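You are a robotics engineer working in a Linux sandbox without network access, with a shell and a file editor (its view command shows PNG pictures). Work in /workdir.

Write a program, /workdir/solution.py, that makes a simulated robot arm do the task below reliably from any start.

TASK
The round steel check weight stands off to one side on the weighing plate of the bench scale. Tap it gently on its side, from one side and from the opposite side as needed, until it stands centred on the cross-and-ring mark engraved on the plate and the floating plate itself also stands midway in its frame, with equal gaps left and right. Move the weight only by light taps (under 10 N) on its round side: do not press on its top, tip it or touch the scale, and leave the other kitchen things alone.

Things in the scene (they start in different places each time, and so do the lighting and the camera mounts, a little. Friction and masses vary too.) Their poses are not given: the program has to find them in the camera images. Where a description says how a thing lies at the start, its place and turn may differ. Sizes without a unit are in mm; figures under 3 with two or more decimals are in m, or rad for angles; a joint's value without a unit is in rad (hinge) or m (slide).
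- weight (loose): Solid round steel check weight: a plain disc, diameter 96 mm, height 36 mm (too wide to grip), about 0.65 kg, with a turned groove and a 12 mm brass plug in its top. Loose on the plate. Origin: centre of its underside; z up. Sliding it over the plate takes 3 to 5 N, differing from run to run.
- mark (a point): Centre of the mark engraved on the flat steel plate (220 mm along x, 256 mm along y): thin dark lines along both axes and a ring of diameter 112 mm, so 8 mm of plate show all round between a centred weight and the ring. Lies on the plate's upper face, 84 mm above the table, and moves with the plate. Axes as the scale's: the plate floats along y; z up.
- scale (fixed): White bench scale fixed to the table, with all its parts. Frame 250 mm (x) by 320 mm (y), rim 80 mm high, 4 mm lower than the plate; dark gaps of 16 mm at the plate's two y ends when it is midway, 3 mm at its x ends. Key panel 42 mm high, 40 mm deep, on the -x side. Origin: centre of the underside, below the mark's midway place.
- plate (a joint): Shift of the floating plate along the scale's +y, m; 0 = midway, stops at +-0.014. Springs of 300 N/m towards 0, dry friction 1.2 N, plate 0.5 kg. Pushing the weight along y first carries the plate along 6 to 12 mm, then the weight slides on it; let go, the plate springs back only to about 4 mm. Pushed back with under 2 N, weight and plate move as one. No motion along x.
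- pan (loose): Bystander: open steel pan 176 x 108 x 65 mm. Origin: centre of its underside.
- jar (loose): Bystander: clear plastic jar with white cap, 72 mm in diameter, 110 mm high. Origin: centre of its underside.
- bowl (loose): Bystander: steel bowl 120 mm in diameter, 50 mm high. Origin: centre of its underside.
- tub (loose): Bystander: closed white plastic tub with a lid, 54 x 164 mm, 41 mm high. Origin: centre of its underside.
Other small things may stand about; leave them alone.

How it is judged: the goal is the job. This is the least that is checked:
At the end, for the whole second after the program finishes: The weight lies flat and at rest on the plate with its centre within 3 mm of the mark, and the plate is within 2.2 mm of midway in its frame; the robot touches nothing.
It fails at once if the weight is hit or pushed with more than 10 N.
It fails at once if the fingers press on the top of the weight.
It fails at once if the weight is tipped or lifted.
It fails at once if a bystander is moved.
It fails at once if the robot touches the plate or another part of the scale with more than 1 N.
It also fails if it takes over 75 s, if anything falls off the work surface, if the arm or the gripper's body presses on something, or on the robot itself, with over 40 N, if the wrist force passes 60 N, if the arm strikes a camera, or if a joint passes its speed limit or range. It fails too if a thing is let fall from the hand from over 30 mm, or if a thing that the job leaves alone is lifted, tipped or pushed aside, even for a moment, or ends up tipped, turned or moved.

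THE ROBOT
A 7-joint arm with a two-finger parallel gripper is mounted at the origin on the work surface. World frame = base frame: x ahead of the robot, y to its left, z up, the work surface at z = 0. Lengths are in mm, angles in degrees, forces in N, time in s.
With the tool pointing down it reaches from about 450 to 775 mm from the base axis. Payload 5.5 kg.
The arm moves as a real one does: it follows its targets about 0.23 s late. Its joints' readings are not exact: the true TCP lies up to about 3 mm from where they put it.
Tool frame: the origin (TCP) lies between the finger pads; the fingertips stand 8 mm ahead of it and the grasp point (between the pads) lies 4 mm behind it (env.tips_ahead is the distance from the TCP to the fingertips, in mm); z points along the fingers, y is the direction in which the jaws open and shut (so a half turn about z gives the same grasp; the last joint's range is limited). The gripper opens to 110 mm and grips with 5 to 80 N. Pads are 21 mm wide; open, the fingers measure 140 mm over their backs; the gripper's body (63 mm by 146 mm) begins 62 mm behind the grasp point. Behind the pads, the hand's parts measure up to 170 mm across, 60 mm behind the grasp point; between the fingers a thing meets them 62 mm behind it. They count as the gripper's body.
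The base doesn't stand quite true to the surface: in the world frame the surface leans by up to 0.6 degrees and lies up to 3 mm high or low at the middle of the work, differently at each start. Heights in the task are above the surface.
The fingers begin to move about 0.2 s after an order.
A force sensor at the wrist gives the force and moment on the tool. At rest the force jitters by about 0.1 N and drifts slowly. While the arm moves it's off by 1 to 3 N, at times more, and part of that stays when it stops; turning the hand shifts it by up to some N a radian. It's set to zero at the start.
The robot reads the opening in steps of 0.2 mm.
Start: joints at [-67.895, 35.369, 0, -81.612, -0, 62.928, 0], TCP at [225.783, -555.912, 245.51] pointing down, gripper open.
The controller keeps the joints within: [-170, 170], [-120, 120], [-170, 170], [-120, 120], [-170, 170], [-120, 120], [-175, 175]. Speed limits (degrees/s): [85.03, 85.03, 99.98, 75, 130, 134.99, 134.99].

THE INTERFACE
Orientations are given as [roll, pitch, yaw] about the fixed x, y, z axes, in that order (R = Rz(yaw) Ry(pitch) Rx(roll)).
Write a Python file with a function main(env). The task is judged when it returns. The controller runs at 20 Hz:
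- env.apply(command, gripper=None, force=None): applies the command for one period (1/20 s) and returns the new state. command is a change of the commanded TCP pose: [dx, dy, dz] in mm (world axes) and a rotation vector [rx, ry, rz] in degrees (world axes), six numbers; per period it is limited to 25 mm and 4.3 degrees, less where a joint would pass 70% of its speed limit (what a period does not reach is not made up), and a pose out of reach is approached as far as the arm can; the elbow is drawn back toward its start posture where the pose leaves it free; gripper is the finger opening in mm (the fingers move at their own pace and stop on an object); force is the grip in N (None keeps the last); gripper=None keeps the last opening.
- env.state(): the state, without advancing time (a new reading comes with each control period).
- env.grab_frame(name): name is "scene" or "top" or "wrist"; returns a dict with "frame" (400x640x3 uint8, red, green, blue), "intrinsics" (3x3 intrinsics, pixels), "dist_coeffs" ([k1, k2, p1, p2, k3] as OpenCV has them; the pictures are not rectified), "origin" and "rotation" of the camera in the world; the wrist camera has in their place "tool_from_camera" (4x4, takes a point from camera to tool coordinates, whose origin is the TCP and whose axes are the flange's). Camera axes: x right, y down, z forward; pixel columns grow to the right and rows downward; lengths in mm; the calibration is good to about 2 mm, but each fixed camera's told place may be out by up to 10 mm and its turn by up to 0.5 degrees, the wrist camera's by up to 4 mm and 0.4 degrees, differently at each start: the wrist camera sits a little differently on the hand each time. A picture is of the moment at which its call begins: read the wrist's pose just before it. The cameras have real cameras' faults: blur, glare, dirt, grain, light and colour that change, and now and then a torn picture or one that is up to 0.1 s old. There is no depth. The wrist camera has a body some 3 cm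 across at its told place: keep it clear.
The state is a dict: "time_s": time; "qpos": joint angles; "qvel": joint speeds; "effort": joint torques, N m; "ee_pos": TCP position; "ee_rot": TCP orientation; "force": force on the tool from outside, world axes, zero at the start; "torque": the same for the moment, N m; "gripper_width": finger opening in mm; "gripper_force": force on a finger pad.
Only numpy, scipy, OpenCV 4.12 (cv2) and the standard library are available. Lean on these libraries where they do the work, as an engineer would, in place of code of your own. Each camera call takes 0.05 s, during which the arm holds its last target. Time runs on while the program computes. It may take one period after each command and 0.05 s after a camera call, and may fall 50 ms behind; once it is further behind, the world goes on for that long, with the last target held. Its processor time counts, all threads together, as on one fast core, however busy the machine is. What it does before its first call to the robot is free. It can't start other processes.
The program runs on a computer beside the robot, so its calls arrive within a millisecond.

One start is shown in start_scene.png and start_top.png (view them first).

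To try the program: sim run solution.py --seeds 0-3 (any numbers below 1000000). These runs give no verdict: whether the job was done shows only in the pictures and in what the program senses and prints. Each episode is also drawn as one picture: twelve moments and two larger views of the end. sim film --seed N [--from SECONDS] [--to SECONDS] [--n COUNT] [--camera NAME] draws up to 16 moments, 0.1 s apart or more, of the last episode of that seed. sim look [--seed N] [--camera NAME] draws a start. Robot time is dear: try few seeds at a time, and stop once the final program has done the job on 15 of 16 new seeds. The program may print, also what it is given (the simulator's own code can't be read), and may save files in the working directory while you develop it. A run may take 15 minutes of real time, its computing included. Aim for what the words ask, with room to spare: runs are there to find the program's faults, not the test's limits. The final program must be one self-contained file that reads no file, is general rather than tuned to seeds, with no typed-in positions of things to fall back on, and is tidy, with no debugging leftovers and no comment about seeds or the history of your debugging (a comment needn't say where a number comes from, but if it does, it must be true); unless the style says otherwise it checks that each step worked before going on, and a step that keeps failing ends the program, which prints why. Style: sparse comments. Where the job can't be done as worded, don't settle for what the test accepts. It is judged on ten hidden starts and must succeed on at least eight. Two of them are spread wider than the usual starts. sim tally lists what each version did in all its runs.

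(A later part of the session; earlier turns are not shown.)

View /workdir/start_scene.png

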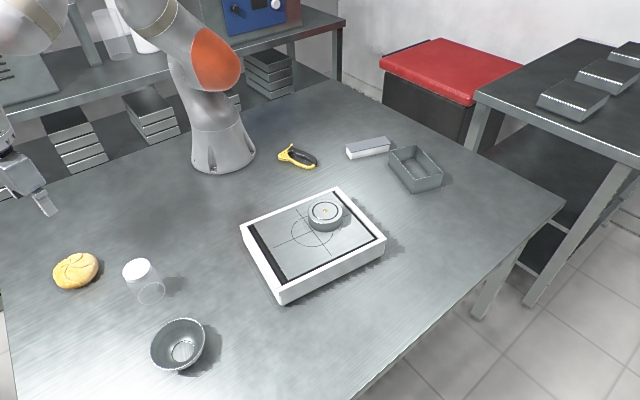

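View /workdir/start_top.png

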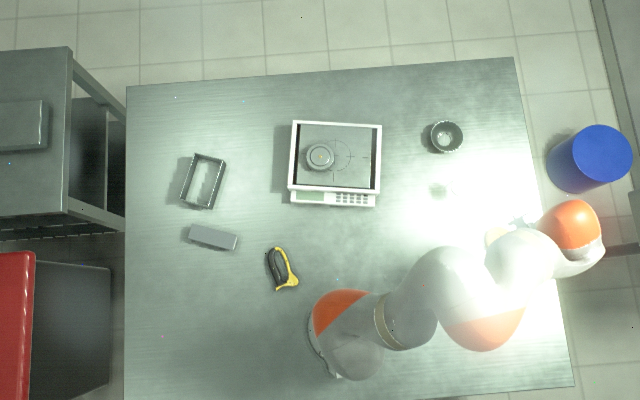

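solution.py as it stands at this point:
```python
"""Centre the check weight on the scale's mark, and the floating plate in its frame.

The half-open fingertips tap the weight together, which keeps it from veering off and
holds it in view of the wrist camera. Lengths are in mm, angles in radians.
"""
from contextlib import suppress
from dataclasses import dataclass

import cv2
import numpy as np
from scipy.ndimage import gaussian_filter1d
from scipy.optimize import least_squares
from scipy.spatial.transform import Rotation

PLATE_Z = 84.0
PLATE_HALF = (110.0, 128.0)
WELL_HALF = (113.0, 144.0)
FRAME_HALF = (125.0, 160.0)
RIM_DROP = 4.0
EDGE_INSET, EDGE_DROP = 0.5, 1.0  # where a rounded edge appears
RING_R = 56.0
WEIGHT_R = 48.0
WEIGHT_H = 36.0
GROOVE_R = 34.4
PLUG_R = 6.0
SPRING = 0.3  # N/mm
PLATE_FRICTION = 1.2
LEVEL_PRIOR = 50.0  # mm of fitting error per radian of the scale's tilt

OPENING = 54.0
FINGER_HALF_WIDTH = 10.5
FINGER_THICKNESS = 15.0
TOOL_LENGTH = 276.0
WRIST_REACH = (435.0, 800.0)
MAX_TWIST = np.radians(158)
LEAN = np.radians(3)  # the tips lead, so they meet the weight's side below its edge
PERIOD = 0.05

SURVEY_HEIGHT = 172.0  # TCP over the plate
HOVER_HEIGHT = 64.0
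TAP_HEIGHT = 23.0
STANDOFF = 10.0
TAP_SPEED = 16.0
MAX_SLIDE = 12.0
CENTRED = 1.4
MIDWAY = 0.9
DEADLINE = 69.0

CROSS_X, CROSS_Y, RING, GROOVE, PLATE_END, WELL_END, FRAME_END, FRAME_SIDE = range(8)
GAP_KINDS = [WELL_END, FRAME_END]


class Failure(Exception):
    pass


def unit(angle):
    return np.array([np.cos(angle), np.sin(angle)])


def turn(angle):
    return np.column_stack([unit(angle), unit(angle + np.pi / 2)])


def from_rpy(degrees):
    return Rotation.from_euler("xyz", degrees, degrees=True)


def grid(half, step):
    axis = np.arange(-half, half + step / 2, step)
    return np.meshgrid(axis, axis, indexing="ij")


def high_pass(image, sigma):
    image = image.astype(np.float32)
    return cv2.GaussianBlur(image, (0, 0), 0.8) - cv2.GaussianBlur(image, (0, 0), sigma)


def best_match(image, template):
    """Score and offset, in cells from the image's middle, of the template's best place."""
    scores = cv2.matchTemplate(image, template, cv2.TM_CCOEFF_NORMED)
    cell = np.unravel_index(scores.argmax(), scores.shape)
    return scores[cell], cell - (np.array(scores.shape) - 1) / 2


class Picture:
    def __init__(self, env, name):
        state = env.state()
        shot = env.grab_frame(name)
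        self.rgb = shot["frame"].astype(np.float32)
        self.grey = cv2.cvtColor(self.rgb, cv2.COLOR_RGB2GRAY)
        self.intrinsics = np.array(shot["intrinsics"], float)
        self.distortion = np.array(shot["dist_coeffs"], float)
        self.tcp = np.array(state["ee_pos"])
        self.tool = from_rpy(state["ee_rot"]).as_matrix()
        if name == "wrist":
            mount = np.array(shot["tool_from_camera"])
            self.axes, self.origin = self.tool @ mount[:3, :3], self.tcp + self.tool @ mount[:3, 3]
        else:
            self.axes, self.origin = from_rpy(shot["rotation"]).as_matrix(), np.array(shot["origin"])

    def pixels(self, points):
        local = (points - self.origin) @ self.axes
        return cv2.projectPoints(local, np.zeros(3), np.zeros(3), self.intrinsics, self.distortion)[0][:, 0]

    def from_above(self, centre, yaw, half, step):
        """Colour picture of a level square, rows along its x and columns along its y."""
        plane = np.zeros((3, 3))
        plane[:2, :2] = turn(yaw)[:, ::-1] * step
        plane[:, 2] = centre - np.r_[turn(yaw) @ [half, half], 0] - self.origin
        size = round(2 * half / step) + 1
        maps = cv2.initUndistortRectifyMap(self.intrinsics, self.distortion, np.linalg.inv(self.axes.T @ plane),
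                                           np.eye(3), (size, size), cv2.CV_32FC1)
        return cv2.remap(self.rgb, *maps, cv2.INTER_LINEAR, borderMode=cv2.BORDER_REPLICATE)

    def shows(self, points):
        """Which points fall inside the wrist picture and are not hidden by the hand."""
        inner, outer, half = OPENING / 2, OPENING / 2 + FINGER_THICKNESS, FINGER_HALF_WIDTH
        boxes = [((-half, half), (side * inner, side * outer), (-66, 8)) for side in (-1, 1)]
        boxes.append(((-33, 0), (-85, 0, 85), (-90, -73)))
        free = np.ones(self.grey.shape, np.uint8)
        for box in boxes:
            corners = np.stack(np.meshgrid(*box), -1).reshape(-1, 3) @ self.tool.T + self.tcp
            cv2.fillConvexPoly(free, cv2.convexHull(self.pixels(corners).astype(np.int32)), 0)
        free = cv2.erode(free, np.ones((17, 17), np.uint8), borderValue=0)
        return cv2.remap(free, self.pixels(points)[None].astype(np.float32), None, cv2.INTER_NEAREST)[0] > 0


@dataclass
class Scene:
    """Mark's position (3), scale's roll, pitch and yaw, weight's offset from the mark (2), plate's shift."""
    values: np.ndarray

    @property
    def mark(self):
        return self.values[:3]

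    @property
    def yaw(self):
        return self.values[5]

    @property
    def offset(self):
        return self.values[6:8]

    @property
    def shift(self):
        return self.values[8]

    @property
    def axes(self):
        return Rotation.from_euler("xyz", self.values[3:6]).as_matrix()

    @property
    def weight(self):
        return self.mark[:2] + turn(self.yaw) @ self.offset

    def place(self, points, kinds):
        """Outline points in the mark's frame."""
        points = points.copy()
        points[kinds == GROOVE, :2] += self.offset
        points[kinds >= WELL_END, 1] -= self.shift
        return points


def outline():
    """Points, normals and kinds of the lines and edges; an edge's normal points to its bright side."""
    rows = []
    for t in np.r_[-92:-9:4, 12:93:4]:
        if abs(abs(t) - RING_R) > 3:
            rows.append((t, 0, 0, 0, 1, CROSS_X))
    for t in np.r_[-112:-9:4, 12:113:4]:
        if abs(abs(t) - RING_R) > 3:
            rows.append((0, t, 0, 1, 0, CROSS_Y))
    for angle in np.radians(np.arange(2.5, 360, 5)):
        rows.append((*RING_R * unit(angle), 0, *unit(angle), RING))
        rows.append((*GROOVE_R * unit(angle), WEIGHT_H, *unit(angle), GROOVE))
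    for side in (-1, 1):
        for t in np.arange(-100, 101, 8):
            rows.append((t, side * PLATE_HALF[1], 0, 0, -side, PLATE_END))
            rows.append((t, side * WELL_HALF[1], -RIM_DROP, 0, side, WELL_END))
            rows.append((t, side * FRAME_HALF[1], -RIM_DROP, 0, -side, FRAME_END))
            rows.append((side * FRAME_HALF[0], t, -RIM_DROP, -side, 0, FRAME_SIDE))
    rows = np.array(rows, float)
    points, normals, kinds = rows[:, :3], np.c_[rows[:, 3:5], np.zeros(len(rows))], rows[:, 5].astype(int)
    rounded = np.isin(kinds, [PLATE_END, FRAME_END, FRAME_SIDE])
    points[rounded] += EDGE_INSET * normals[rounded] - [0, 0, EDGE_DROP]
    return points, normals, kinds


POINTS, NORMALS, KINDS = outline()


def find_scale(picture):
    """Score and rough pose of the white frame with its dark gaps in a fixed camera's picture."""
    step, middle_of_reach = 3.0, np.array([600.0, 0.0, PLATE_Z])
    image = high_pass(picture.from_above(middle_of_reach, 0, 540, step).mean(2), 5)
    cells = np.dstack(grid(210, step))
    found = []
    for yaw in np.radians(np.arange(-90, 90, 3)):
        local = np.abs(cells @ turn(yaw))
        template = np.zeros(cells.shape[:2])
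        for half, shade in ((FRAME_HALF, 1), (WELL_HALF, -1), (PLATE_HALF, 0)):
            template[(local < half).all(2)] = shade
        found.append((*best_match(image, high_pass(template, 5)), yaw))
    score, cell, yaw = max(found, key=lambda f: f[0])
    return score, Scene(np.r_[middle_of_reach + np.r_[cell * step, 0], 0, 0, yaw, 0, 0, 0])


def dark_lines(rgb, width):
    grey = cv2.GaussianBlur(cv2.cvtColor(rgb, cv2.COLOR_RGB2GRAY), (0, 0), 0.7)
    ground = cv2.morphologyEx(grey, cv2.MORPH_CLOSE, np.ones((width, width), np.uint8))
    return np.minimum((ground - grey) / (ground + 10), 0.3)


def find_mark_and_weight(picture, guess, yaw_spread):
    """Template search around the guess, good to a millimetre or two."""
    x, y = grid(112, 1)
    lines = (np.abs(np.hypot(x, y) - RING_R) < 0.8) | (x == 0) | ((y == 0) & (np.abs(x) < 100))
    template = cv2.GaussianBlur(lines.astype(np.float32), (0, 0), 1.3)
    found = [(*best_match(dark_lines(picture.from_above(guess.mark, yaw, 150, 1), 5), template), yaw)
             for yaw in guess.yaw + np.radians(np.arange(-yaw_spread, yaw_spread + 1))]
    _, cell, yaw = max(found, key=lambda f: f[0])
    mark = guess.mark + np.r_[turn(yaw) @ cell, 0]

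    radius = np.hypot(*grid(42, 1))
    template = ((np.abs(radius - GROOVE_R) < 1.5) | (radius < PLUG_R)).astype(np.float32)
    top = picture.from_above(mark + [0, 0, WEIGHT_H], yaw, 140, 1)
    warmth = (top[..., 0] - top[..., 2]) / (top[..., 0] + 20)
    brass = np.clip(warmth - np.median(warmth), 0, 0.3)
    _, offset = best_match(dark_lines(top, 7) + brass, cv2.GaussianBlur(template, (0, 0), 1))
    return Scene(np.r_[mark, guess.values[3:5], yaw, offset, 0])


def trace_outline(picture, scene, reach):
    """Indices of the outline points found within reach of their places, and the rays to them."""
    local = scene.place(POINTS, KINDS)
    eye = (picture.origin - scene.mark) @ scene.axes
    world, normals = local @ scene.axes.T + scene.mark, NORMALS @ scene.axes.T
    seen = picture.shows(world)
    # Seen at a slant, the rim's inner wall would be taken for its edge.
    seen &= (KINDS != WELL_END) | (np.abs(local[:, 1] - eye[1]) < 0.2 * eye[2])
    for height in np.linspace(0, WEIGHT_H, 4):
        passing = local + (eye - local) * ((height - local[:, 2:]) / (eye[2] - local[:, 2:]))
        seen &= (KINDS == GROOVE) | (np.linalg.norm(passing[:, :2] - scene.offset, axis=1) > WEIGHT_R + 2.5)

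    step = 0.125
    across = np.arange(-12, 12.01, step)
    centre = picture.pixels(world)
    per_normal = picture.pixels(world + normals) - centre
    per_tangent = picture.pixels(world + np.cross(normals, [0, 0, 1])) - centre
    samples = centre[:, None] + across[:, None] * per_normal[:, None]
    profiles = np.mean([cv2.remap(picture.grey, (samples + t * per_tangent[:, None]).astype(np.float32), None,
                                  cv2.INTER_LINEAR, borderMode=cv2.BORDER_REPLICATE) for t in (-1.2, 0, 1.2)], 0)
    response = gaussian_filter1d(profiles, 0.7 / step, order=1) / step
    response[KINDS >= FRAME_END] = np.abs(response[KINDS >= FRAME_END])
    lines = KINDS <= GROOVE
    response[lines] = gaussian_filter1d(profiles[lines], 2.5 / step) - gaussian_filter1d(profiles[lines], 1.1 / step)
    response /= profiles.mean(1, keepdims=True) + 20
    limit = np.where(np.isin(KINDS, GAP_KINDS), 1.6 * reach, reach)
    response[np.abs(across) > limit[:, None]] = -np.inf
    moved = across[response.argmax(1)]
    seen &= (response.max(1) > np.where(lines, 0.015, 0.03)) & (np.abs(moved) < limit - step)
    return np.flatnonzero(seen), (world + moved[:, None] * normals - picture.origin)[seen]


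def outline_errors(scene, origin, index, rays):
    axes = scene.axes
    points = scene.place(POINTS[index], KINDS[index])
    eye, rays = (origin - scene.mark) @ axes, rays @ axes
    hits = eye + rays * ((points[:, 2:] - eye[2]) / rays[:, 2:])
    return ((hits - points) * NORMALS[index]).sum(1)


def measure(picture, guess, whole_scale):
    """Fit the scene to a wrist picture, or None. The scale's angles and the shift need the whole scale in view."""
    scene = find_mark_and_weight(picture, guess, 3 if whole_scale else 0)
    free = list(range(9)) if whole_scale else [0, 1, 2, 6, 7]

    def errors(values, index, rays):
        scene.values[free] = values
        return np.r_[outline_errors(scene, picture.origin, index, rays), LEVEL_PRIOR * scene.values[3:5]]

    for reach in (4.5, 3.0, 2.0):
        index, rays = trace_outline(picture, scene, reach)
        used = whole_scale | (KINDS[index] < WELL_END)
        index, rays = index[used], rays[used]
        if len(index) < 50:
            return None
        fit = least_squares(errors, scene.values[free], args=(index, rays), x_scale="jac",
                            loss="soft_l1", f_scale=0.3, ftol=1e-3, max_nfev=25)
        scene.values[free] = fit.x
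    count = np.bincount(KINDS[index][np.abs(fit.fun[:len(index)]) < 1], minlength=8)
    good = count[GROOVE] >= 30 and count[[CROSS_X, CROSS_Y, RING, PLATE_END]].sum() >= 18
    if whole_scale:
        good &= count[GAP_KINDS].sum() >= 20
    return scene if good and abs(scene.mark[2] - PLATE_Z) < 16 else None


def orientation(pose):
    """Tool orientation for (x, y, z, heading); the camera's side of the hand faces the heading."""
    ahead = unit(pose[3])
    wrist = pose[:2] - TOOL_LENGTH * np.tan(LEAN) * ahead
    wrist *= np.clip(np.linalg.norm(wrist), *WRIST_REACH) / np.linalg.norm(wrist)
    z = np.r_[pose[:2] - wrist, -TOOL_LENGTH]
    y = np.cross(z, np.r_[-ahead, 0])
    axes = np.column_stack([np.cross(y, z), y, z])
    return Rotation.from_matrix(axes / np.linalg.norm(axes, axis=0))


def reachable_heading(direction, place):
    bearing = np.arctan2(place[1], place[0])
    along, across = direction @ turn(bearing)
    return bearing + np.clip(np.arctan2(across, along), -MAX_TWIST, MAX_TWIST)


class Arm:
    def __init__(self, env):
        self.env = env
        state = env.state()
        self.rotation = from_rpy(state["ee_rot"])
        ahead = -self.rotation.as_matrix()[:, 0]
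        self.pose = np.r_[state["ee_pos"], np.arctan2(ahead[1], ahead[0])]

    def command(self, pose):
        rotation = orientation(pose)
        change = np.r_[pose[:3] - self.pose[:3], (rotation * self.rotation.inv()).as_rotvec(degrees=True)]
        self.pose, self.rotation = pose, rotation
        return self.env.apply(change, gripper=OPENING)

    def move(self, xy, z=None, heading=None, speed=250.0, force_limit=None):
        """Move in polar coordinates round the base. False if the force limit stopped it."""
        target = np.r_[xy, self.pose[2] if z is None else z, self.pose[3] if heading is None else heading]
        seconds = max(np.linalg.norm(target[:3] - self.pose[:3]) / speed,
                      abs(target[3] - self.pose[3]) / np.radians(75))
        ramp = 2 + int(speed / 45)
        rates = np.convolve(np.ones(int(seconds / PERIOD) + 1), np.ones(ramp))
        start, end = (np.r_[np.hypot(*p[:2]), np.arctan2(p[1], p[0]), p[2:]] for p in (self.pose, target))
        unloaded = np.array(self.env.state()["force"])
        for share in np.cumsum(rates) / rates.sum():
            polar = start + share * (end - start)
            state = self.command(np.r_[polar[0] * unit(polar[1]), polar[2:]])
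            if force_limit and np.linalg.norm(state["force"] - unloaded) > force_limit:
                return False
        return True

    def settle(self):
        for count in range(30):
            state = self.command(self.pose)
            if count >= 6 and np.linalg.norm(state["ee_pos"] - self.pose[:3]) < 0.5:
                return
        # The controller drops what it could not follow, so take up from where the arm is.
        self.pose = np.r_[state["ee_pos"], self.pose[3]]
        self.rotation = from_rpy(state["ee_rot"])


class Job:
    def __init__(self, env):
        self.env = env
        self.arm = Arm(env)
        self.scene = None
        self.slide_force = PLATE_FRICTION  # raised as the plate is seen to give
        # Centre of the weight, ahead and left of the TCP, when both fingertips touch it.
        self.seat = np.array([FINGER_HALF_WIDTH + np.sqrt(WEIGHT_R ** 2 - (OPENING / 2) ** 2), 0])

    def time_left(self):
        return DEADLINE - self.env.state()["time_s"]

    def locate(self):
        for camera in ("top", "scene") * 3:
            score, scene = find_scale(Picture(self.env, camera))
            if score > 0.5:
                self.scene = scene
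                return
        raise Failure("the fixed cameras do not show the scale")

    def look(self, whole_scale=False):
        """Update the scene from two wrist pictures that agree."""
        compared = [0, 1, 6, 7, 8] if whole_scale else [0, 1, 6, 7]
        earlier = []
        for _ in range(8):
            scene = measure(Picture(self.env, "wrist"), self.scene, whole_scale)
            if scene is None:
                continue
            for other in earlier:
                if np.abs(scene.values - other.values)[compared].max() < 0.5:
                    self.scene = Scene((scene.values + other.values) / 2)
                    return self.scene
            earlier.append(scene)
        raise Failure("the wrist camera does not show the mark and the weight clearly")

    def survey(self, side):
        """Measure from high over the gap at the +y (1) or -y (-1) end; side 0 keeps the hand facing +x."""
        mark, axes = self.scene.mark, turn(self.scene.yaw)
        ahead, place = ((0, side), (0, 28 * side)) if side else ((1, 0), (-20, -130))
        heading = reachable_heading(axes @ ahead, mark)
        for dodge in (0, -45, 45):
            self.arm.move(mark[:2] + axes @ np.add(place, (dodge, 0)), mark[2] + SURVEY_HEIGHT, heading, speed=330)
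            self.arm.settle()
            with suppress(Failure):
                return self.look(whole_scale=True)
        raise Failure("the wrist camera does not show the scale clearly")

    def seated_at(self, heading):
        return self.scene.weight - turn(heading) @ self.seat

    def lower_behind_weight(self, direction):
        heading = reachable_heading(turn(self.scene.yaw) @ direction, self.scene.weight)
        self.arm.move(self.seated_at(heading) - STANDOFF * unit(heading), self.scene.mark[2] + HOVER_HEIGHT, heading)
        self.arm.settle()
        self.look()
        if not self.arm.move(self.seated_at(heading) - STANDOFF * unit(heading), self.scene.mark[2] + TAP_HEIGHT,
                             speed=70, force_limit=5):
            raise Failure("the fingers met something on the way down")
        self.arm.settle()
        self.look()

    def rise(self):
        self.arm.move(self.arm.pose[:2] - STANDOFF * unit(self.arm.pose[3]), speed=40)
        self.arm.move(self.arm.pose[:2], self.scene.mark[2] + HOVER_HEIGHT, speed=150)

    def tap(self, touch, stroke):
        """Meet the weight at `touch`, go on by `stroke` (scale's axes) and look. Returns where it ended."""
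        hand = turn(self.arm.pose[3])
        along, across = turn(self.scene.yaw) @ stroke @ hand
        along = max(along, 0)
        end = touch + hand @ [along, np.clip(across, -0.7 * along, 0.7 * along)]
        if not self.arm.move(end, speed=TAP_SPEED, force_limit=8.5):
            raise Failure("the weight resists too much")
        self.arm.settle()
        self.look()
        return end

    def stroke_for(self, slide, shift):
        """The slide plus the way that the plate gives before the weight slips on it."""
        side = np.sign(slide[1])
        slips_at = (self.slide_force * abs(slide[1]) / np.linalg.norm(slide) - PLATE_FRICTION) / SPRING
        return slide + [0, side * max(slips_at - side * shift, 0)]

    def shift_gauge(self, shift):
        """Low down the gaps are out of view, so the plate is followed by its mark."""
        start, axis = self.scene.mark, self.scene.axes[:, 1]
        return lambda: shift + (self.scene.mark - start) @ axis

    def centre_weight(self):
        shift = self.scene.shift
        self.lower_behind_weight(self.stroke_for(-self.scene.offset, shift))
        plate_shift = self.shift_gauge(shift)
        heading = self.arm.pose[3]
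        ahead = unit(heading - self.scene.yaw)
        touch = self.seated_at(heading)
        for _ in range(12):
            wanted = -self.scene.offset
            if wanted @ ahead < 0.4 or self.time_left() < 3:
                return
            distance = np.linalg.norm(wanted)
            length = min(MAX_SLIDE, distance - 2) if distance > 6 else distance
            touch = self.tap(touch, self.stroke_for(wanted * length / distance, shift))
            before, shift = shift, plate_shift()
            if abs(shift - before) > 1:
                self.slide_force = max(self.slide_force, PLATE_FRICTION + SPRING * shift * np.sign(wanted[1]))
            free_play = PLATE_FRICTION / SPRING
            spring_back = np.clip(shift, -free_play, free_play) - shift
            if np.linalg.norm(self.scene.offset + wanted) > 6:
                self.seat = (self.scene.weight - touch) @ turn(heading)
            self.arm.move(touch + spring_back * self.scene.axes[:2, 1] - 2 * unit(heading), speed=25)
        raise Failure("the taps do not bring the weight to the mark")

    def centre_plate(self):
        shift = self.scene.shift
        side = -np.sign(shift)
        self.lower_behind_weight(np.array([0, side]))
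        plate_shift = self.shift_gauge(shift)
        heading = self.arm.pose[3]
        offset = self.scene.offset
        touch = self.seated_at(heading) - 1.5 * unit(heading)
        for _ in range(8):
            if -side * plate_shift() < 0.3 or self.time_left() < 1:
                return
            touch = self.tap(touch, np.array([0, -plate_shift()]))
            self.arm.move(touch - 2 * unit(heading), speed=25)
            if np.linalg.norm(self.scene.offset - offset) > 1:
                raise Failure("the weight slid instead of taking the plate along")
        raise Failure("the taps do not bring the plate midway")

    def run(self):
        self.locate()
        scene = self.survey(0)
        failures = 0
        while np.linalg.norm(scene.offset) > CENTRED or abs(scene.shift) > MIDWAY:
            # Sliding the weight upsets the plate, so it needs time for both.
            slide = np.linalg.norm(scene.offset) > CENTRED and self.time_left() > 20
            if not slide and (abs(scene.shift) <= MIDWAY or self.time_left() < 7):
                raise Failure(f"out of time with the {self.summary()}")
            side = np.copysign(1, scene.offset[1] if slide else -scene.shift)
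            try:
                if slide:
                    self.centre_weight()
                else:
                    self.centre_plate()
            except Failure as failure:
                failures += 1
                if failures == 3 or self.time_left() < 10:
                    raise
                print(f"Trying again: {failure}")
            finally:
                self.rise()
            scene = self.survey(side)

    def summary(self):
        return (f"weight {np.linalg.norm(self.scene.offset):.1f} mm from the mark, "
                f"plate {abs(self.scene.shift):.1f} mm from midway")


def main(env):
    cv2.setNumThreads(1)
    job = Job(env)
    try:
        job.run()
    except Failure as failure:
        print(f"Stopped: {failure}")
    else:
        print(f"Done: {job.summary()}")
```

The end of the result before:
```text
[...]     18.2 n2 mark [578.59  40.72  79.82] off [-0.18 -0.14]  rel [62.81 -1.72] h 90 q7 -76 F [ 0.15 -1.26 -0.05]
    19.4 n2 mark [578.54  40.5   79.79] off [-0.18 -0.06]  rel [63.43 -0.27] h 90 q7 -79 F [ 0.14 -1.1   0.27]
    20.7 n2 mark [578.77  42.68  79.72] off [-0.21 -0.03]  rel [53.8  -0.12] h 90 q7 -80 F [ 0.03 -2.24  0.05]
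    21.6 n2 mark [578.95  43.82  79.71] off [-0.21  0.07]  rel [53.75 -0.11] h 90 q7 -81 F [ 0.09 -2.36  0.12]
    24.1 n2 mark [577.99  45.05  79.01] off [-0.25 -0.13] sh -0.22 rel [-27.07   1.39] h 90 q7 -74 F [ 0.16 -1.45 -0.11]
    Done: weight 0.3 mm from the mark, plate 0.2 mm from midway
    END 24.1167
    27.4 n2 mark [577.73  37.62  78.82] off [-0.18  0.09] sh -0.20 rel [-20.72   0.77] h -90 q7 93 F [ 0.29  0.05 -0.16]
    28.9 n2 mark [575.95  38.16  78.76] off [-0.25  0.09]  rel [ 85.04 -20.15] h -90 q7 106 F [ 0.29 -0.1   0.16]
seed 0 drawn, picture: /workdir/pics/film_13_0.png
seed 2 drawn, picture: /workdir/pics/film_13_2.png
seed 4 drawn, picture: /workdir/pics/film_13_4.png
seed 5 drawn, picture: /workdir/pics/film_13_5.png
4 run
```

```bash
cd /workdir; python3 - <<'E'
s=open('solution.py').read()
def rep(a,b):
    global s
    assert a in s,a
    s=s.replace(a,b)
a=s.index("def find_mark_and_weight");b=s.index("def trace_outline")
s=s[:a]+'''def find_mark(picture, guess, reach, spread_degrees):
    """Rough position and yaw of the mark, by a template search around the guess."""
    x, y = grid(112, 1)
    lines = (np.abs(np.hypot(x, y) - RING_R) < 0.8) | (x == 0) | ((y == 0) & (np.abs(x) < 100))
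    template = cv2.GaussianBlur(lines.astype(np.float32), (0, 0), 1.3)
    found = [(*best_match(dark_lines(picture.from_above(guess.mark, yaw, 112 + reach, 1), 5), template), yaw)
             for yaw in guess.yaw + np.radians(np.arange(-spread_degrees, spread_degrees + 1))]
    _, cell, yaw = max(found, key=lambda f: f[0])
    return guess.mark + np.r_[turn(yaw) @ cell, 0], yaw


def find_weight(picture, mark, yaw):
    """Rough offset of the groove and the brass plug from the mark."""
    radius = np.hypot(*grid(42, 1))
    template = ((np.abs(radius - GROOVE_R) < 1.5) | (radius < PLUG_R)).astype(np.float32)
    top = picture.from_above(mark + [0, 0, WEIGHT_H], yaw, 140, 1)
    warmth = (top[..., 0] - top[..., 2]) / (top[..., 0] + 20)
    brass = np.clip(warmth - np.median(warmth), 0, 0.3)
    return best_match(dark_lines(top, 7) + brass, cv2.GaussianBlur(template, (0, 0), 1))[1]


'''+s[b:]
a=s.index("def measure");b=s.index("    def errors(values")
s=s[:a]+'''def measure(picture, guess, free):
    """Fit the free values of the scene to a wrist picture; None if it fits badly."""
    whole_scale = free == WHOLE_SCALE
    mark, yaw = guess.mark, guess.yaw
    if free != WEIGHT_ONLY:
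        mark, yaw = find_mark(picture, guess, 45, 4) if whole_scale else find_mark(picture, guess, 22, 0)
    scene = Scene(np.r_[mark, guess.values[3:5], yaw, find_weight(picture, mark, yaw), 0])

'''+s[b:]
rep("""    good = count[GROOVE] >= 30 and count[[CROSS_X, CROSS_Y, RING, PLATE_END]].sum() >= 18
""","""    good = count[GROOVE] >= 30
    if free != WEIGHT_ONLY:
        good &= count[[CROSS_X, CROSS_Y, RING]].sum() >= 15
""")
rep("GAP_KINDS = [WELL_END, FRAME_END]\n","""GAP_KINDS = [WELL_END, FRAME_END]
# Which of Scene.values a look measures.
WHOLE_SCALE, MARK_AND_WEIGHT, WEIGHT_ONLY = list(range(9)), [0, 1, 2, 6, 7], [6, 7]
""")
rep("def look(self, whole_scale=False)","def look(self, free)")
rep("        compared = [0, 1, 6, 7, 8] if whole_scale else [0, 1, 6, 7]\n","")
rep("[compared]","[[0, 1, 6, 7, 8]]")
rep("self.scene, whole_scale)","self.scene, free)")
rep("look(whole_scale=True)","look(WHOLE_SCALE)")
rep("        self.look()\n        if not","        self.look(MARK_AND_WEIGHT)\n        if not")
rep("self.look()","self.look_closely()")
rep("    def survey(",'''    def look_closely(self):
        self.look(MARK_AND_WEIGHT if np.linalg.norm(self.scene.offset) < MARK_IN_VIEW else WEIGHT_ONLY)

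    def survey(''')
rep("STANDOFF = 10.0\n","STANDOFF = 10.0\nMARK_IN_VIEW = 50.0  # with the weight further off, little of the mark shows from tapping height\n")
rep("MIDWAY = 0.9","MIDWAY = 0.8");rep("CENTRED = 1.4","CENTRED = 1.2");rep("range(12)","range(15)")
rep("""                raise Failure("the weight slid instead of taking the plate along")
""","""                self.slips += 1
                return
""")
rep("        self.scene = None\n","        self.scene = None\n        self.slips = 0\n")
rep("""            side = np.copysign""","""            if not slide and self.slips >= 2:
                raise Failure(f"the weight slides instead of taking the plate along: {self.summary()}")
            side = np.copysign""")
open('solution.py','w').write(s)
s=open('dbg.txt').read()
rep("if whole_scale else","if whole_scale==WHOLE_SCALE else")
open('dbg.txt','w').write(s)
E
cat > mock.py <<'E'
# quasi-static model of plate + weight + two fingertips, with noisy perfect vision
import solution as S,numpy as np,sys
from solution import *
class Env:
    def __init__(s,r,F):
        s.r=r;s.F=F;s.t=0;s.p=np.array([225.,-556,245]);s.R=from_rpy([180,0,112]);s.c=np.array([600.,0]);s.s=r.uniform(-3.5,3.5)
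        s.o=unit(r.uniform(0,6.3))*r.uniform(15,70);s.f=np.zeros(3)
    def state(s): return dict(time_s=s.t,ee_pos=s.p.copy(),ee_rot=s.R.as_euler('xyz',degrees=True),force=s.f.copy())
    def apply(s,c,gripper=None):
        s.t+=.05;s.R=Rotation.from_rotvec(c[3:],degrees=True)*s.R;M=s.R.as_matrix();n=40 if s.p[2]<120 else 1
        T=np.array([[-10.5,27,0],[-10.5,-27,0]])@M.T
        for i in range(n):
            s.p=s.p+c[:3]/n;f=np.zeros(2)
            if n>1:
                d=s.c+s.o+[0,s.s]-(s.p+T)[:,:2];L=np.hypot(*d.T);f=(np.maximum(48-L,0)*20/L)@d
            N=np.hypot(*f)
            if N>s.F: s.o=s.o+f/N*(N-s.F)*.03;f=f*s.F/N
            g=f[1]-.3*s.s;s.s+=np.sign(g)*max(abs(g)-1.2,0)*.04;s.f=np.r_[-f,0]
        return s.state()
def look(j,free):
    e=j.env;e.t+=.15;m=e.c+[0,e.s] if free!=WEIGHT_ONLY else j.scene.mark[:2]
    j.scene=Scene(np.r_[m,84,0,0,0,e.c+[0,e.s]+e.o-m+e.r.normal(0,.12,2),e.s*(free==WHOLE_SCALE)]);e.n+=free==WHOLE_SCALE;return j.scene
Job.look=look;Job.locate=lambda j:look(j,MARK_AND_WEIGHT)
for k,F in enumerate([.7,.9,1.1,2,3,3,3,3,4,4,4,4,4,5,5,5,5,5,5,5.6]):
    e=Env(np.random.default_rng(k),F);e.n=0;o=e.o.round();print(F,o,end=' ');main(e);print('     ',e.o.round(2),round(e.s,2),round(e.t),'surveys',e.n)
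E
python3 mock.py | paste - -
```

```text
0.7 [-2. 17.] Stopped: the weight slides instead of taking the plate along: weight 0.4 mm from the mark, plate 1.0 mm from midway	      [ 0.01 -0.28] 0.96 52 surveys 6
0.9 [22. -7.] Done: weight 0.0 mm from the mark, plate 0.1 mm from midway	      [0.02 0.06] 0.08 16 surveys 2
1.1 [-18.  57.] Done: weight 1.1 mm from the mark, plate 0.5 mm from midway	      [-0.16  1.08] -0.53 27 surveys 3
2 [ 5. 59.] Done: weight 0.1 mm from the mark, plate 0.0 mm from midway	      [ 0.02 -0.  ] -0.02 27 surveys 3
3 [-68.  -5.] Done: weight 0.2 mm from the mark, plate 0.0 mm from midway	      [ 0.08 -0.01] 0.02 27 surveys 3
3 [ 16. -40.] Done: weight 0.2 mm from the mark, plate 0.0 mm from midway	      [0.14 0.17] 0.02 26 surveys 3
3 [-20.  29.] Done: weight 0.1 mm from the mark, plate 0.0 mm from midway	      [-0.14  0.08] -0.03 23 surveys 3
3 [ 47. -34.] Done: weight 0.2 mm from the mark, plate 0.0 mm from midway	      [0.15 0.05] 0.03 28 surveys 3
4 [32. -2.] Done: weight 0.2 mm from the mark, plate 0.1 mm from midway	      [-0.08 -0.02] -0.13 27 surveys 3
4 [-11.  47.] Done: weight 0.4 mm from the mark, plate 0.0 mm from midway	      [-0.19 -0.1 ] -0.03 29 surveys 3
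4 [16. 58.] Done: weight 0.3 mm from the mark, plate 0.0 mm from midway	      [0.12 0.07] -0.03 31 surveys 3
4 [-48.  -0.] Done: weight 0.1 mm from the mark, plate 0.0 mm from midway	      [ 0.02 -0.  ] -0.03 25 surveys 3
4 [24. -8.] Done: weight 0.8 mm from the mark, plate 0.0 mm from midway	      [-0.32 -0.69] 0.03 25 surveys 3
5 [ 37. -46.] Done: weight 0.2 mm from the mark, plate 0.0 mm from midway	      [-0.04  0.07] 0.02 32 surveys 3
5 [-35.  41.] Done: weight 0.2 mm from the mark, plate 0.0 mm from midway	      [ 0.09 -0.09] -0.01 29 surveys 3
5 [ 14. -31.] Done: weight 0.5 mm from the mark, plate 0.0 mm from midway	      [-0.16  0.2 ] 0.03 29 surveys 3
5 [-18.   8.] Done: weight 0.0 mm from the mark, plate 0.0 mm from midway	      [-0.11  0.07] -0.03 42 surveys 4
5 [24. 39.] Done: weight 0.4 mm from the mark, plate 0.0 mm from midway	      [-0.01 -0.31] -0.03 31 surveys 3
5 [ -6. -30.] Done: weight 0.2 mm from the mark, plate 0.0 mm from midway	      [0.05 0.17] 0.03 28 surveys 3
5.6 [ 27. -13.] Done: weight 0.1 mm from the mark, plate 0.0 mm from midway	      [ 0.18 -0.01] 0.03 46 surveys 4
```

```bash
cd /workdir; cat solution.py dbg.txt > dev.py; sim run dev.py --seeds 10-15 | grep -E "seed.*:.*ran|seed.*fail|peaks| sh |Done|Stop|Try|n[3-9]|Error|rel \[ [78]" | cut -c1-150
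cat solution.py - > reach.py <<'E'
def main(env):
    np.set_printoptions(precision=1,suppress=True)
    a=Arm(env)
    for r,h in((700,-68),(810,90),(800,90),(500,-68),(405,-68),(415,-68)):
        a.move(r*unit(np.radians(-68)),150,np.radians(h));p=a.pose.copy();a.settle();s=env.state();print(s['time_s'],s['ee_pos']-p[:3],s['qpos'],s['force'])
E
sim run reach.py --seeds 0
```

```text
  peaks (forces smoothed over 0.04 s; joint_speed as a share of its limit): {'wrist_N': 1.7, 'joint_speed': 0.55}
        raise ValueError("`x0` must have at most 1 dimension.")
    ValueError: `x0` must have at most 1 dimension.
    3.0 n2 mark [678.96 -23.73  81.48] off [15.56 -3.23] sh 0.20 rel [ 45.14 129.74] h -1 q7 6 F [ 0.01 -0.36 -0.03]
    15.9 n2 mark [683.1  -26.95  79.92] off [-0.15 -1.99] sh 0.01 rel [-33.01   3.93] h -90 q7 91 F [ 0.13 -0.09 -0.22]
    25.7 n2 mark [683.09 -26.9   80.01] off [-0.59 -0.11] sh 0.01 rel [-32.02   7.04] h -90 q7 92 F [-0.03  0.01 -0.2 ]
    Done: weight 0.6 mm from the mark, plate 0.0 mm from midway
    29.1 n2 mark [673.58 -27.97  79.98] off [-0.7 -0.4] sh -0.37 rel [-31.81   9.65] h 90 q7 -71 F [ 0.64 -0.69 -0.35]
  peaks (forces smoothed over 0.04 s; joint_speed as a share of its limit): {'wrist_N': 1.88, 'joint_speed': 0.56}
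        raise ValueError("`x0` must have at most 1 dimension.")
    ValueError: `x0` must have at most 1 dimension.
    2.9 n2 mark [435.02  39.55  79.1 ] off [  0.97 -33.16] sh -2.35 rel [35.23 99.14] h 1 q7 11 F [ 0.46 -0.1   0.2 ]
    17.1 n2 mark [438.43  45.68  78.26] off [0.23 0.27] sh 0.33 rel [-33.92  -1.24] h -90 q7 106 F [-0.29  0.06  0.08]
    Done: weight 0.4 mm from the mark, plate 0.3 mm from midway
    20.4 n2 mark [437.86  40.79  77.93] off [ 0.07 -0.18] sh 0.19 rel [-32.98  -1.15] h 90 q7 -61 F [ 0.34  0.44 -0.08]
  peaks (forces smoothed over 0.04 s; joint_speed as a share of its limit): {'wrist_N': 1.83, 'joint_speed': 0.67}
        raise ValueError("`x0` must have at most 1 dimension.")
    ValueError: `x0` must have at most 1 dimension.
    2.8 n2 mark [464.36  -6.53  87.54] off [16.07 44.77] sh -0.67 rel [ 43.88 169.04] h 2 q7 -1 F [-0.07 -0.24 -0.  ]
    19.3 n2 mark [458.7   -3.82  86.22] off [-0.03 -0.45] sh -0.74 rel [-23.34   1.68] h 90 q7 -68 F [0.36 0.22 0.06]
    Done: weight 0.4 mm from the mark, plate 0.7 mm from midway
    22.6 n2 mark [462.14  -9.16  86.26] off [ 0.05 -0.16] sh -0.60 rel [-23.45   4.65] h -90 q7 100 F [-0.17  0.1   0.11]
  peaks (forces smoothed over 0.04 s; joint_speed as a share of its limit): {'wrist_N': 1.72, 'joint_speed': 0.55}
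        raise ValueError("`x0` must have at most 1 dimension.")
    ValueError: `x0` must have at most 1 dimension.
    3.2 n2 mark [596.7   71.83  83.7 ] off [31.12 27.87] sh -2.95 rel [ 46.88 147.21] h 1 q7 10 F [ 0.4  -0.33  0.14]
    18.4 n2 mark [595.48  75.4   83.32] off [-0.55 -0.31] sh -3.24 rel [-26.9  -2.6] h 90 q7 -60 F [ 1.15 -0.21 -0.22]
    26.6 n2 mark [596.15  77.95  82.96] off [-0.74  0.85] sh -0.54 rel [-25.56   1.31] h 90 q7 -71 F [ 1.25 -0.44  0.03]
    Done: weight 1.1 mm from the mark, plate 0.5 mm from midway
    29.9 n2 mark [593.48  75.55  82.96] off [-0.56  1.31] sh -0.47 rel [-26.48  -2.77] h -90 q7 97 F [ 0.42  0.37 -0.17]
  peaks (forces smoothed over 0.04 s; joint_speed as a share of its limit): {'wrist_N': 1.85, 'joint_speed': 0.55}
        raise ValueError("`x0` must have at most 1 dimension.")
    ValueError: `x0` must have at most 1 dimension.
    3.4 n2 mark [693.42  40.01  85.51] off [ -5.02 -16.62] sh 1.07 rel [ 18.79 104.1 ] h 1 q7 -18 F [ 0.1   0.03 -0.1 ]
    14.6 n2 mark [693.47  41.01  83.46] off [0.11 0.14] sh 1.39 rel [-30.7    1.17] h -90 q7 71 F [-0.08  0.11 -0.28]
    22.8 n2 mark [693.43  40.65  83.67] off [ 0.2  -1.81] sh 1.01 rel [-26.49   2.27] h -90 q7 78 F [ 0.05  0.09 -0.15]
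    33.0 n2 mark [693.54  40.61  83.53] off [0.03 0.11] sh 0.96 rel [-30.47   0.8 ] h -90 q7 71 F [ 0.18  0.01 -0.21]
    41.1 n2 mark [693.39  40.67  83.65] off [ 0.1  -1.35] sh 1.01 rel [-26.99   2.17] h -90 q7 78 F [ 0.12  0.24 -0.16]
    51.3 n2 mark [693.54  40.63  83.51] off [0.02 0.15] sh 0.92 rel [-30.57   0.84] h -90 q7 71 F [ 0.14 -0.07 -0.31]
    Stopped: the weight slides instead of taking the plate along: weight 0.1 mm from the mark, plate 0.9 mm from midway
    54.7 n2 mark [692.15  38.79  83.18] off [-0.14 -0.16] sh 0.60 rel [-29.61   1.94] h 90 q7 -94 F [ 0.12  0.08 -0.09]
  peaks (forces smoothed over 0.04 s; joint_speed as a share of its limit): {'wrist_N': 1.82, 'joint_speed': 0.56}
        raise ValueError("`x0` must have at most 1 dimension.")
    ValueError: `x0` must have at most 1 dimension.
    2.9 n2 mark [510.8   27.84  83.29] off [ 17.88 -33.76] sh 0.81 rel [47.34 96.95] h 1 q7 12 F [-0.39 -0.13 -0.14]
    17.3 n2 mark [512.78  21.82  82.05] off [ 0.35 -0.49] sh 1.17 rel [-29.06  10.09] h -90 q7 100 F [ 0.1  -0.22 -0.07]
    26.3 n2 mark [512.27  21.7   81.98] off [ 0.32 -1.63] sh 0.55 rel [-28.06   2.17] h -90 q7 110 F [ 0.3  -0.09  0.09]
    36.6 n2 mark [512.53  21.62  82.02] off [ 0.  -0.5] sh 0.94 rel [-27.57   9.85] h -90 q7 102 F [ 0.03 -0.36  0.17]
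    45.6 n2 mark [512.25  21.66  81.98] off [-0.08 -1.61] sh 0.53 rel [-28.04   1.78] h -90 q7 110 F [ 0.23 -0.01  0.17]
    56.4 n2 mark [512.57  21.8   82.  ] off [-0.19 -0.22] sh 1.11 rel [-26.85   9.45] h -90 q7 103 F [ 0.35 -0.35  0.27]
    Stopped: the weight slides instead of taking the plate along: weight 0.3 mm from the mark, plate 1.1 mm from midway
    59.8 n2 mark [502.22  26.21  81.89] off [-0.39 -0.53] sh 0.31 rel [-27.69  11.61] h 90 q7 -63 F [-0.52 -0.66  0.15]
seed 0: ran (12.2 s)
  peaks (forces smoothed over 0.04 s; joint_speed as a share of its limit): {'wrist_N': 1.5, 'joint_speed': 0.68}
  printed:
    1.45 [-0.1  0.3  0.2] [-68.   52.6  -0.  -65.7   0.   58.7  -0. ] [-0.   0.  -0.1]
    4.25 [-0.2  0.4  0. ] [ -71.3   74.1   14.5  -23.9  -13.1   80.7 -155. ] [-0.9 -2.3  0.1]
    4.95 [ 0.1 -0.4  0. ] [ -70.6   73.9   11.   -23.9   -9.6   82.5 -156.3] [-0.9 -2.2 -0.1]
    8.9 [  4.7 -11.1   0.1] [ -58.9   32.6  -12.  -104.5   10.3   41.   -14.7] [-0.1  0.1 -0.2]
    10.15 [ 0.2 -0.4 -0. ] [ -58.1   26.7  -12.  -115.2    7.5   45.    -8.6] [-0.   0.3 -0. ]
    10.9 [-0.1  0.3 -0. ] [ -59.    26.5  -10.9 -115.2    7.1   43.2   -8.2] [0.  0.1 0.2]
seed 0 drawn, picture: /workdir/pics/film_20_0.png
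1 run
```

```bash
cd /workdir; python3 - <<'E'
s=open('solution.py').read()
def rep(a,b):
    global s
    assert a in s,a
    s=s.replace(a,b)
rep("(435.0, 800.0)","(422.0, 803.0)")
rep("np.radians(75)","np.radians(68)")
rep("MAX_TWIST = np.radians(158)\n","MAX_TWIST = np.radians(158)\nNEAREST_TAP = 415.0  # closer to the base, the fingers would lean over the weight\nMAX_SKEW = np.radians(22)  # between the hand's heading and the weight's way\n")
rep("MIDWAY = 0.8\n","MIDWAY = 0.8\nMIDWAY_IF_SLIPPERY = 1.3  # a slippery weight cannot take the plate all the way\n")
a=s.index("def reachable_heading");b=s.index("class Arm")
s=s[:a]+'''def least_twist(place):
    """Smallest angle from straight outward at which the hand fits behind a weight standing there."""
    return np.arccos(np.clip((np.linalg.norm(place) - NEAREST_TAP) / WEIGHT_R, 0, 1))


def reachable_heading(direction, place, least=0.0):
    bearing = np.arctan2(place[1], place[0])
    along, across = direction @ turn(bearing)
    return bearing + np.copysign(np.clip(np.arctan2(abs(across), along), least, MAX_TWIST), across)


def next_goal(scene):
    """Offset to tap the weight to: the mark, or a dog-leg's corner if the arm can't get behind the weight."""
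    radial = turn(np.arctan2(scene.weight[1], scene.weight[0]) - scene.yaw)
    outward, across = -scene.offset @ radial
    slope = np.tan(max(least_twist(scene.weight) - MAX_SKEW, 0))
    if outward * slope <= abs(across) + 0.5:
        return np.zeros(2)
    leg = (outward * slope + abs(across)) / 2
    return scene.offset + radial @ [leg / slope, np.copysign(leg + 4, across)]


'''+s[b:]
a=s.index("    def lower_behind_weight");b=s.index("            raise Failure(\"the fingers met")
s=s[:a]+'''    def lower_behind_weight(self, direction):
        weight = self.scene.weight
        heading = reachable_heading(turn(self.scene.yaw) @ direction, weight, least_twist(weight))
        self.arm.move(self.seated_at(heading) - STANDOFF * unit(heading), self.scene.mark[2] + HOVER_HEIGHT, heading)
        self.arm.settle()
        self.look(MARK_AND_WEIGHT)
        behind = self.seated_at(heading) - STANDOFF * unit(heading)
        self.arm.move(behind, speed=50)
        finger_dip = (OPENING / 2 + FINGER_THICKNESS) * abs(self.arm.rotation.as_matrix()[2, 1])
        if not self.arm.move(behind, self.scene.mark[2] + TAP_HEIGHT + finger_dip, speed=60, force_limit=5):
'''+s[b:]
rep("""        self.lower_behind_weight(self.stroke_for(-self.scene.offset, shift))""","""        goal = next_goal(self.scene)
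        self.lower_behind_weight(self.stroke_for(goal - self.scene.offset, shift))""")
rep("wanted = -self.scene.offset","wanted = goal - self.scene.offset")
rep("self.scene.offset + wanted","self.scene.offset + wanted - goal")
rep("        while np.linalg.norm(scene.offset) > CENTRED or abs(scene.shift) > MIDWAY:","        while np.linalg.norm(scene.offset) > CENTRED or not self.plate_is_midway():")
rep("(abs(scene.shift) <= MIDWAY or","(self.plate_is_midway() or")
rep("    def run(self):","""    def plate_is_midway(self):
        return abs(self.scene.shift) <= (MIDWAY_IF_SLIPPERY if self.slips else MIDWAY)

    def run(self):""")
rep("offset - offset) > 1:","offset - offset) > 0.6:")
open('solution.py','w').write(s)
s=open('dbg.txt').read()
rep("j.look()","j.look(MARK_AND_WEIGHT)")
open('dbg.txt','w').write(s)
E
sed 's/\[600.,0\]/[r.uniform(410,470),r.uniform(-80,80)]/; s/r.uniform(0,6.3))\*r.uniform(15,70)/r.uniform(2,4.3))*r.uniform(15,45)/' mock.py > mock2.py; python3 mock2.py | paste - -
for s in $(seq 20 67); do sim look --seed $s --camera top; done | awk '{print $2}' > looks.txt
python3 -c "
import cv2,numpy as np
I=[cv2.putText(cv2.imread(p.strip())[70:280,200:440].copy(),str(20+i),(3,18),0,.6,(0,0,255),2) for i,p in enumerate(open('looks.txt'))]
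cv2.imwrite('m.png',np.vstack([np.hstack(I[i:i+8]) for i in range(0,48,8)]))"
```

View /workdir/m.png

```text
0.7 [-18.  35.] Stopped: the weight slides instead of taking the plate along: weight 0.3 mm from the mark, plate 1.7 mm from midway	      [ 0.02 -0.06] -1.72 41 surveys 5
0.9 [-12. -21.] Done: weight 0.8 mm from the mark, plate 1.1 mm from midway	      [0.   0.56] -1.11 24 surveys 3
1.1 [-20.  26.] Done: weight 0.3 mm from the mark, plate 0.4 mm from midway	      [ 0.17 -0.1 ] 0.38 28 surveys 3
2 [-17.  -3.] Done: weight 0.1 mm from the mark, plate 0.0 mm from midway	      [0.04 0.03] -0.02 35 surveys 4
3 [-19.  27.] Done: weight 0.1 mm from the mark, plate 0.0 mm from midway	      [-0.13  0.11] -0.03 24 surveys 3
3 [-15.   8.] Done: weight 0.2 mm from the mark, plate 0.0 mm from midway	      [0.21 0.31] -0.02 21 surveys 3
3 [-43.  12.] Done: weight 0.3 mm from the mark, plate 0.0 mm from midway	      [0.08 0.18] 0.03 46 surveys 4
3 [-19.  14.] Done: weight 0.8 mm from the mark, plate 0.0 mm from midway	      [0.18 0.7 ] -0.03 24 surveys 3
4 [-32. -26.] Done: weight 0.3 mm from the mark, plate 0.0 mm from midway	      [ 0.08 -0.18] -0.03 48 surveys 4
4 [-29. -22.] Done: weight 0.5 mm from the mark, plate 0.0 mm from midway	      [ 0.   -0.45] 0.02 26 surveys 3
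4 [-21.  22.] Done: weight 0.8 mm from the mark, plate 0.0 mm from midway	      [0.26 0.81] -0.02 24 surveys 3
4 [-9. 17.] Done: weight 0.6 mm from the mark, plate 0.0 mm from midway	      [0.13 0.48] 0.02 37 surveys 4
4 [-19.  17.] Done: weight 0.1 mm from the mark, plate 0.0 mm from midway	      [ 0.08 -0.03] 0.03 37 surveys 4
5 [-15.   9.] Done: weight 0.3 mm from the mark, plate 0.0 mm from midway	      [0.07 0.28] -0.03 43 surveys 4
5 [-23. -25.] Done: weight 0.5 mm from the mark, plate 0.0 mm from midway	      [ 0.09 -0.39] 0.02 27 surveys 3
5 [-16.  28.] Done: weight 0.3 mm from the mark, plate 0.0 mm from midway	      [-0.2  -0.13] -0.03 28 surveys 3
5 [-32.  11.] Done: weight 0.0 mm from the mark, plate 0.0 mm from midway	      [0.04 0.04] 0.03 49 surveys 4
5 [-21.   6.] Done: weight 0.5 mm from the mark, plate 0.0 mm from midway	      [ 0.31 -0.49] 0.02 37 surveys 4
5 [-26.  36.] Done: weight 0.2 mm from the mark, plate 0.0 mm from midway	      [-0.01  0.04] 0.03 43 surveys 4
5.6 [-13.  21.] Done: weight 0.1 mm from the mark, plate 0.0 mm from midway	      [0.14 0.07] -0.03 26 surveys 3
```

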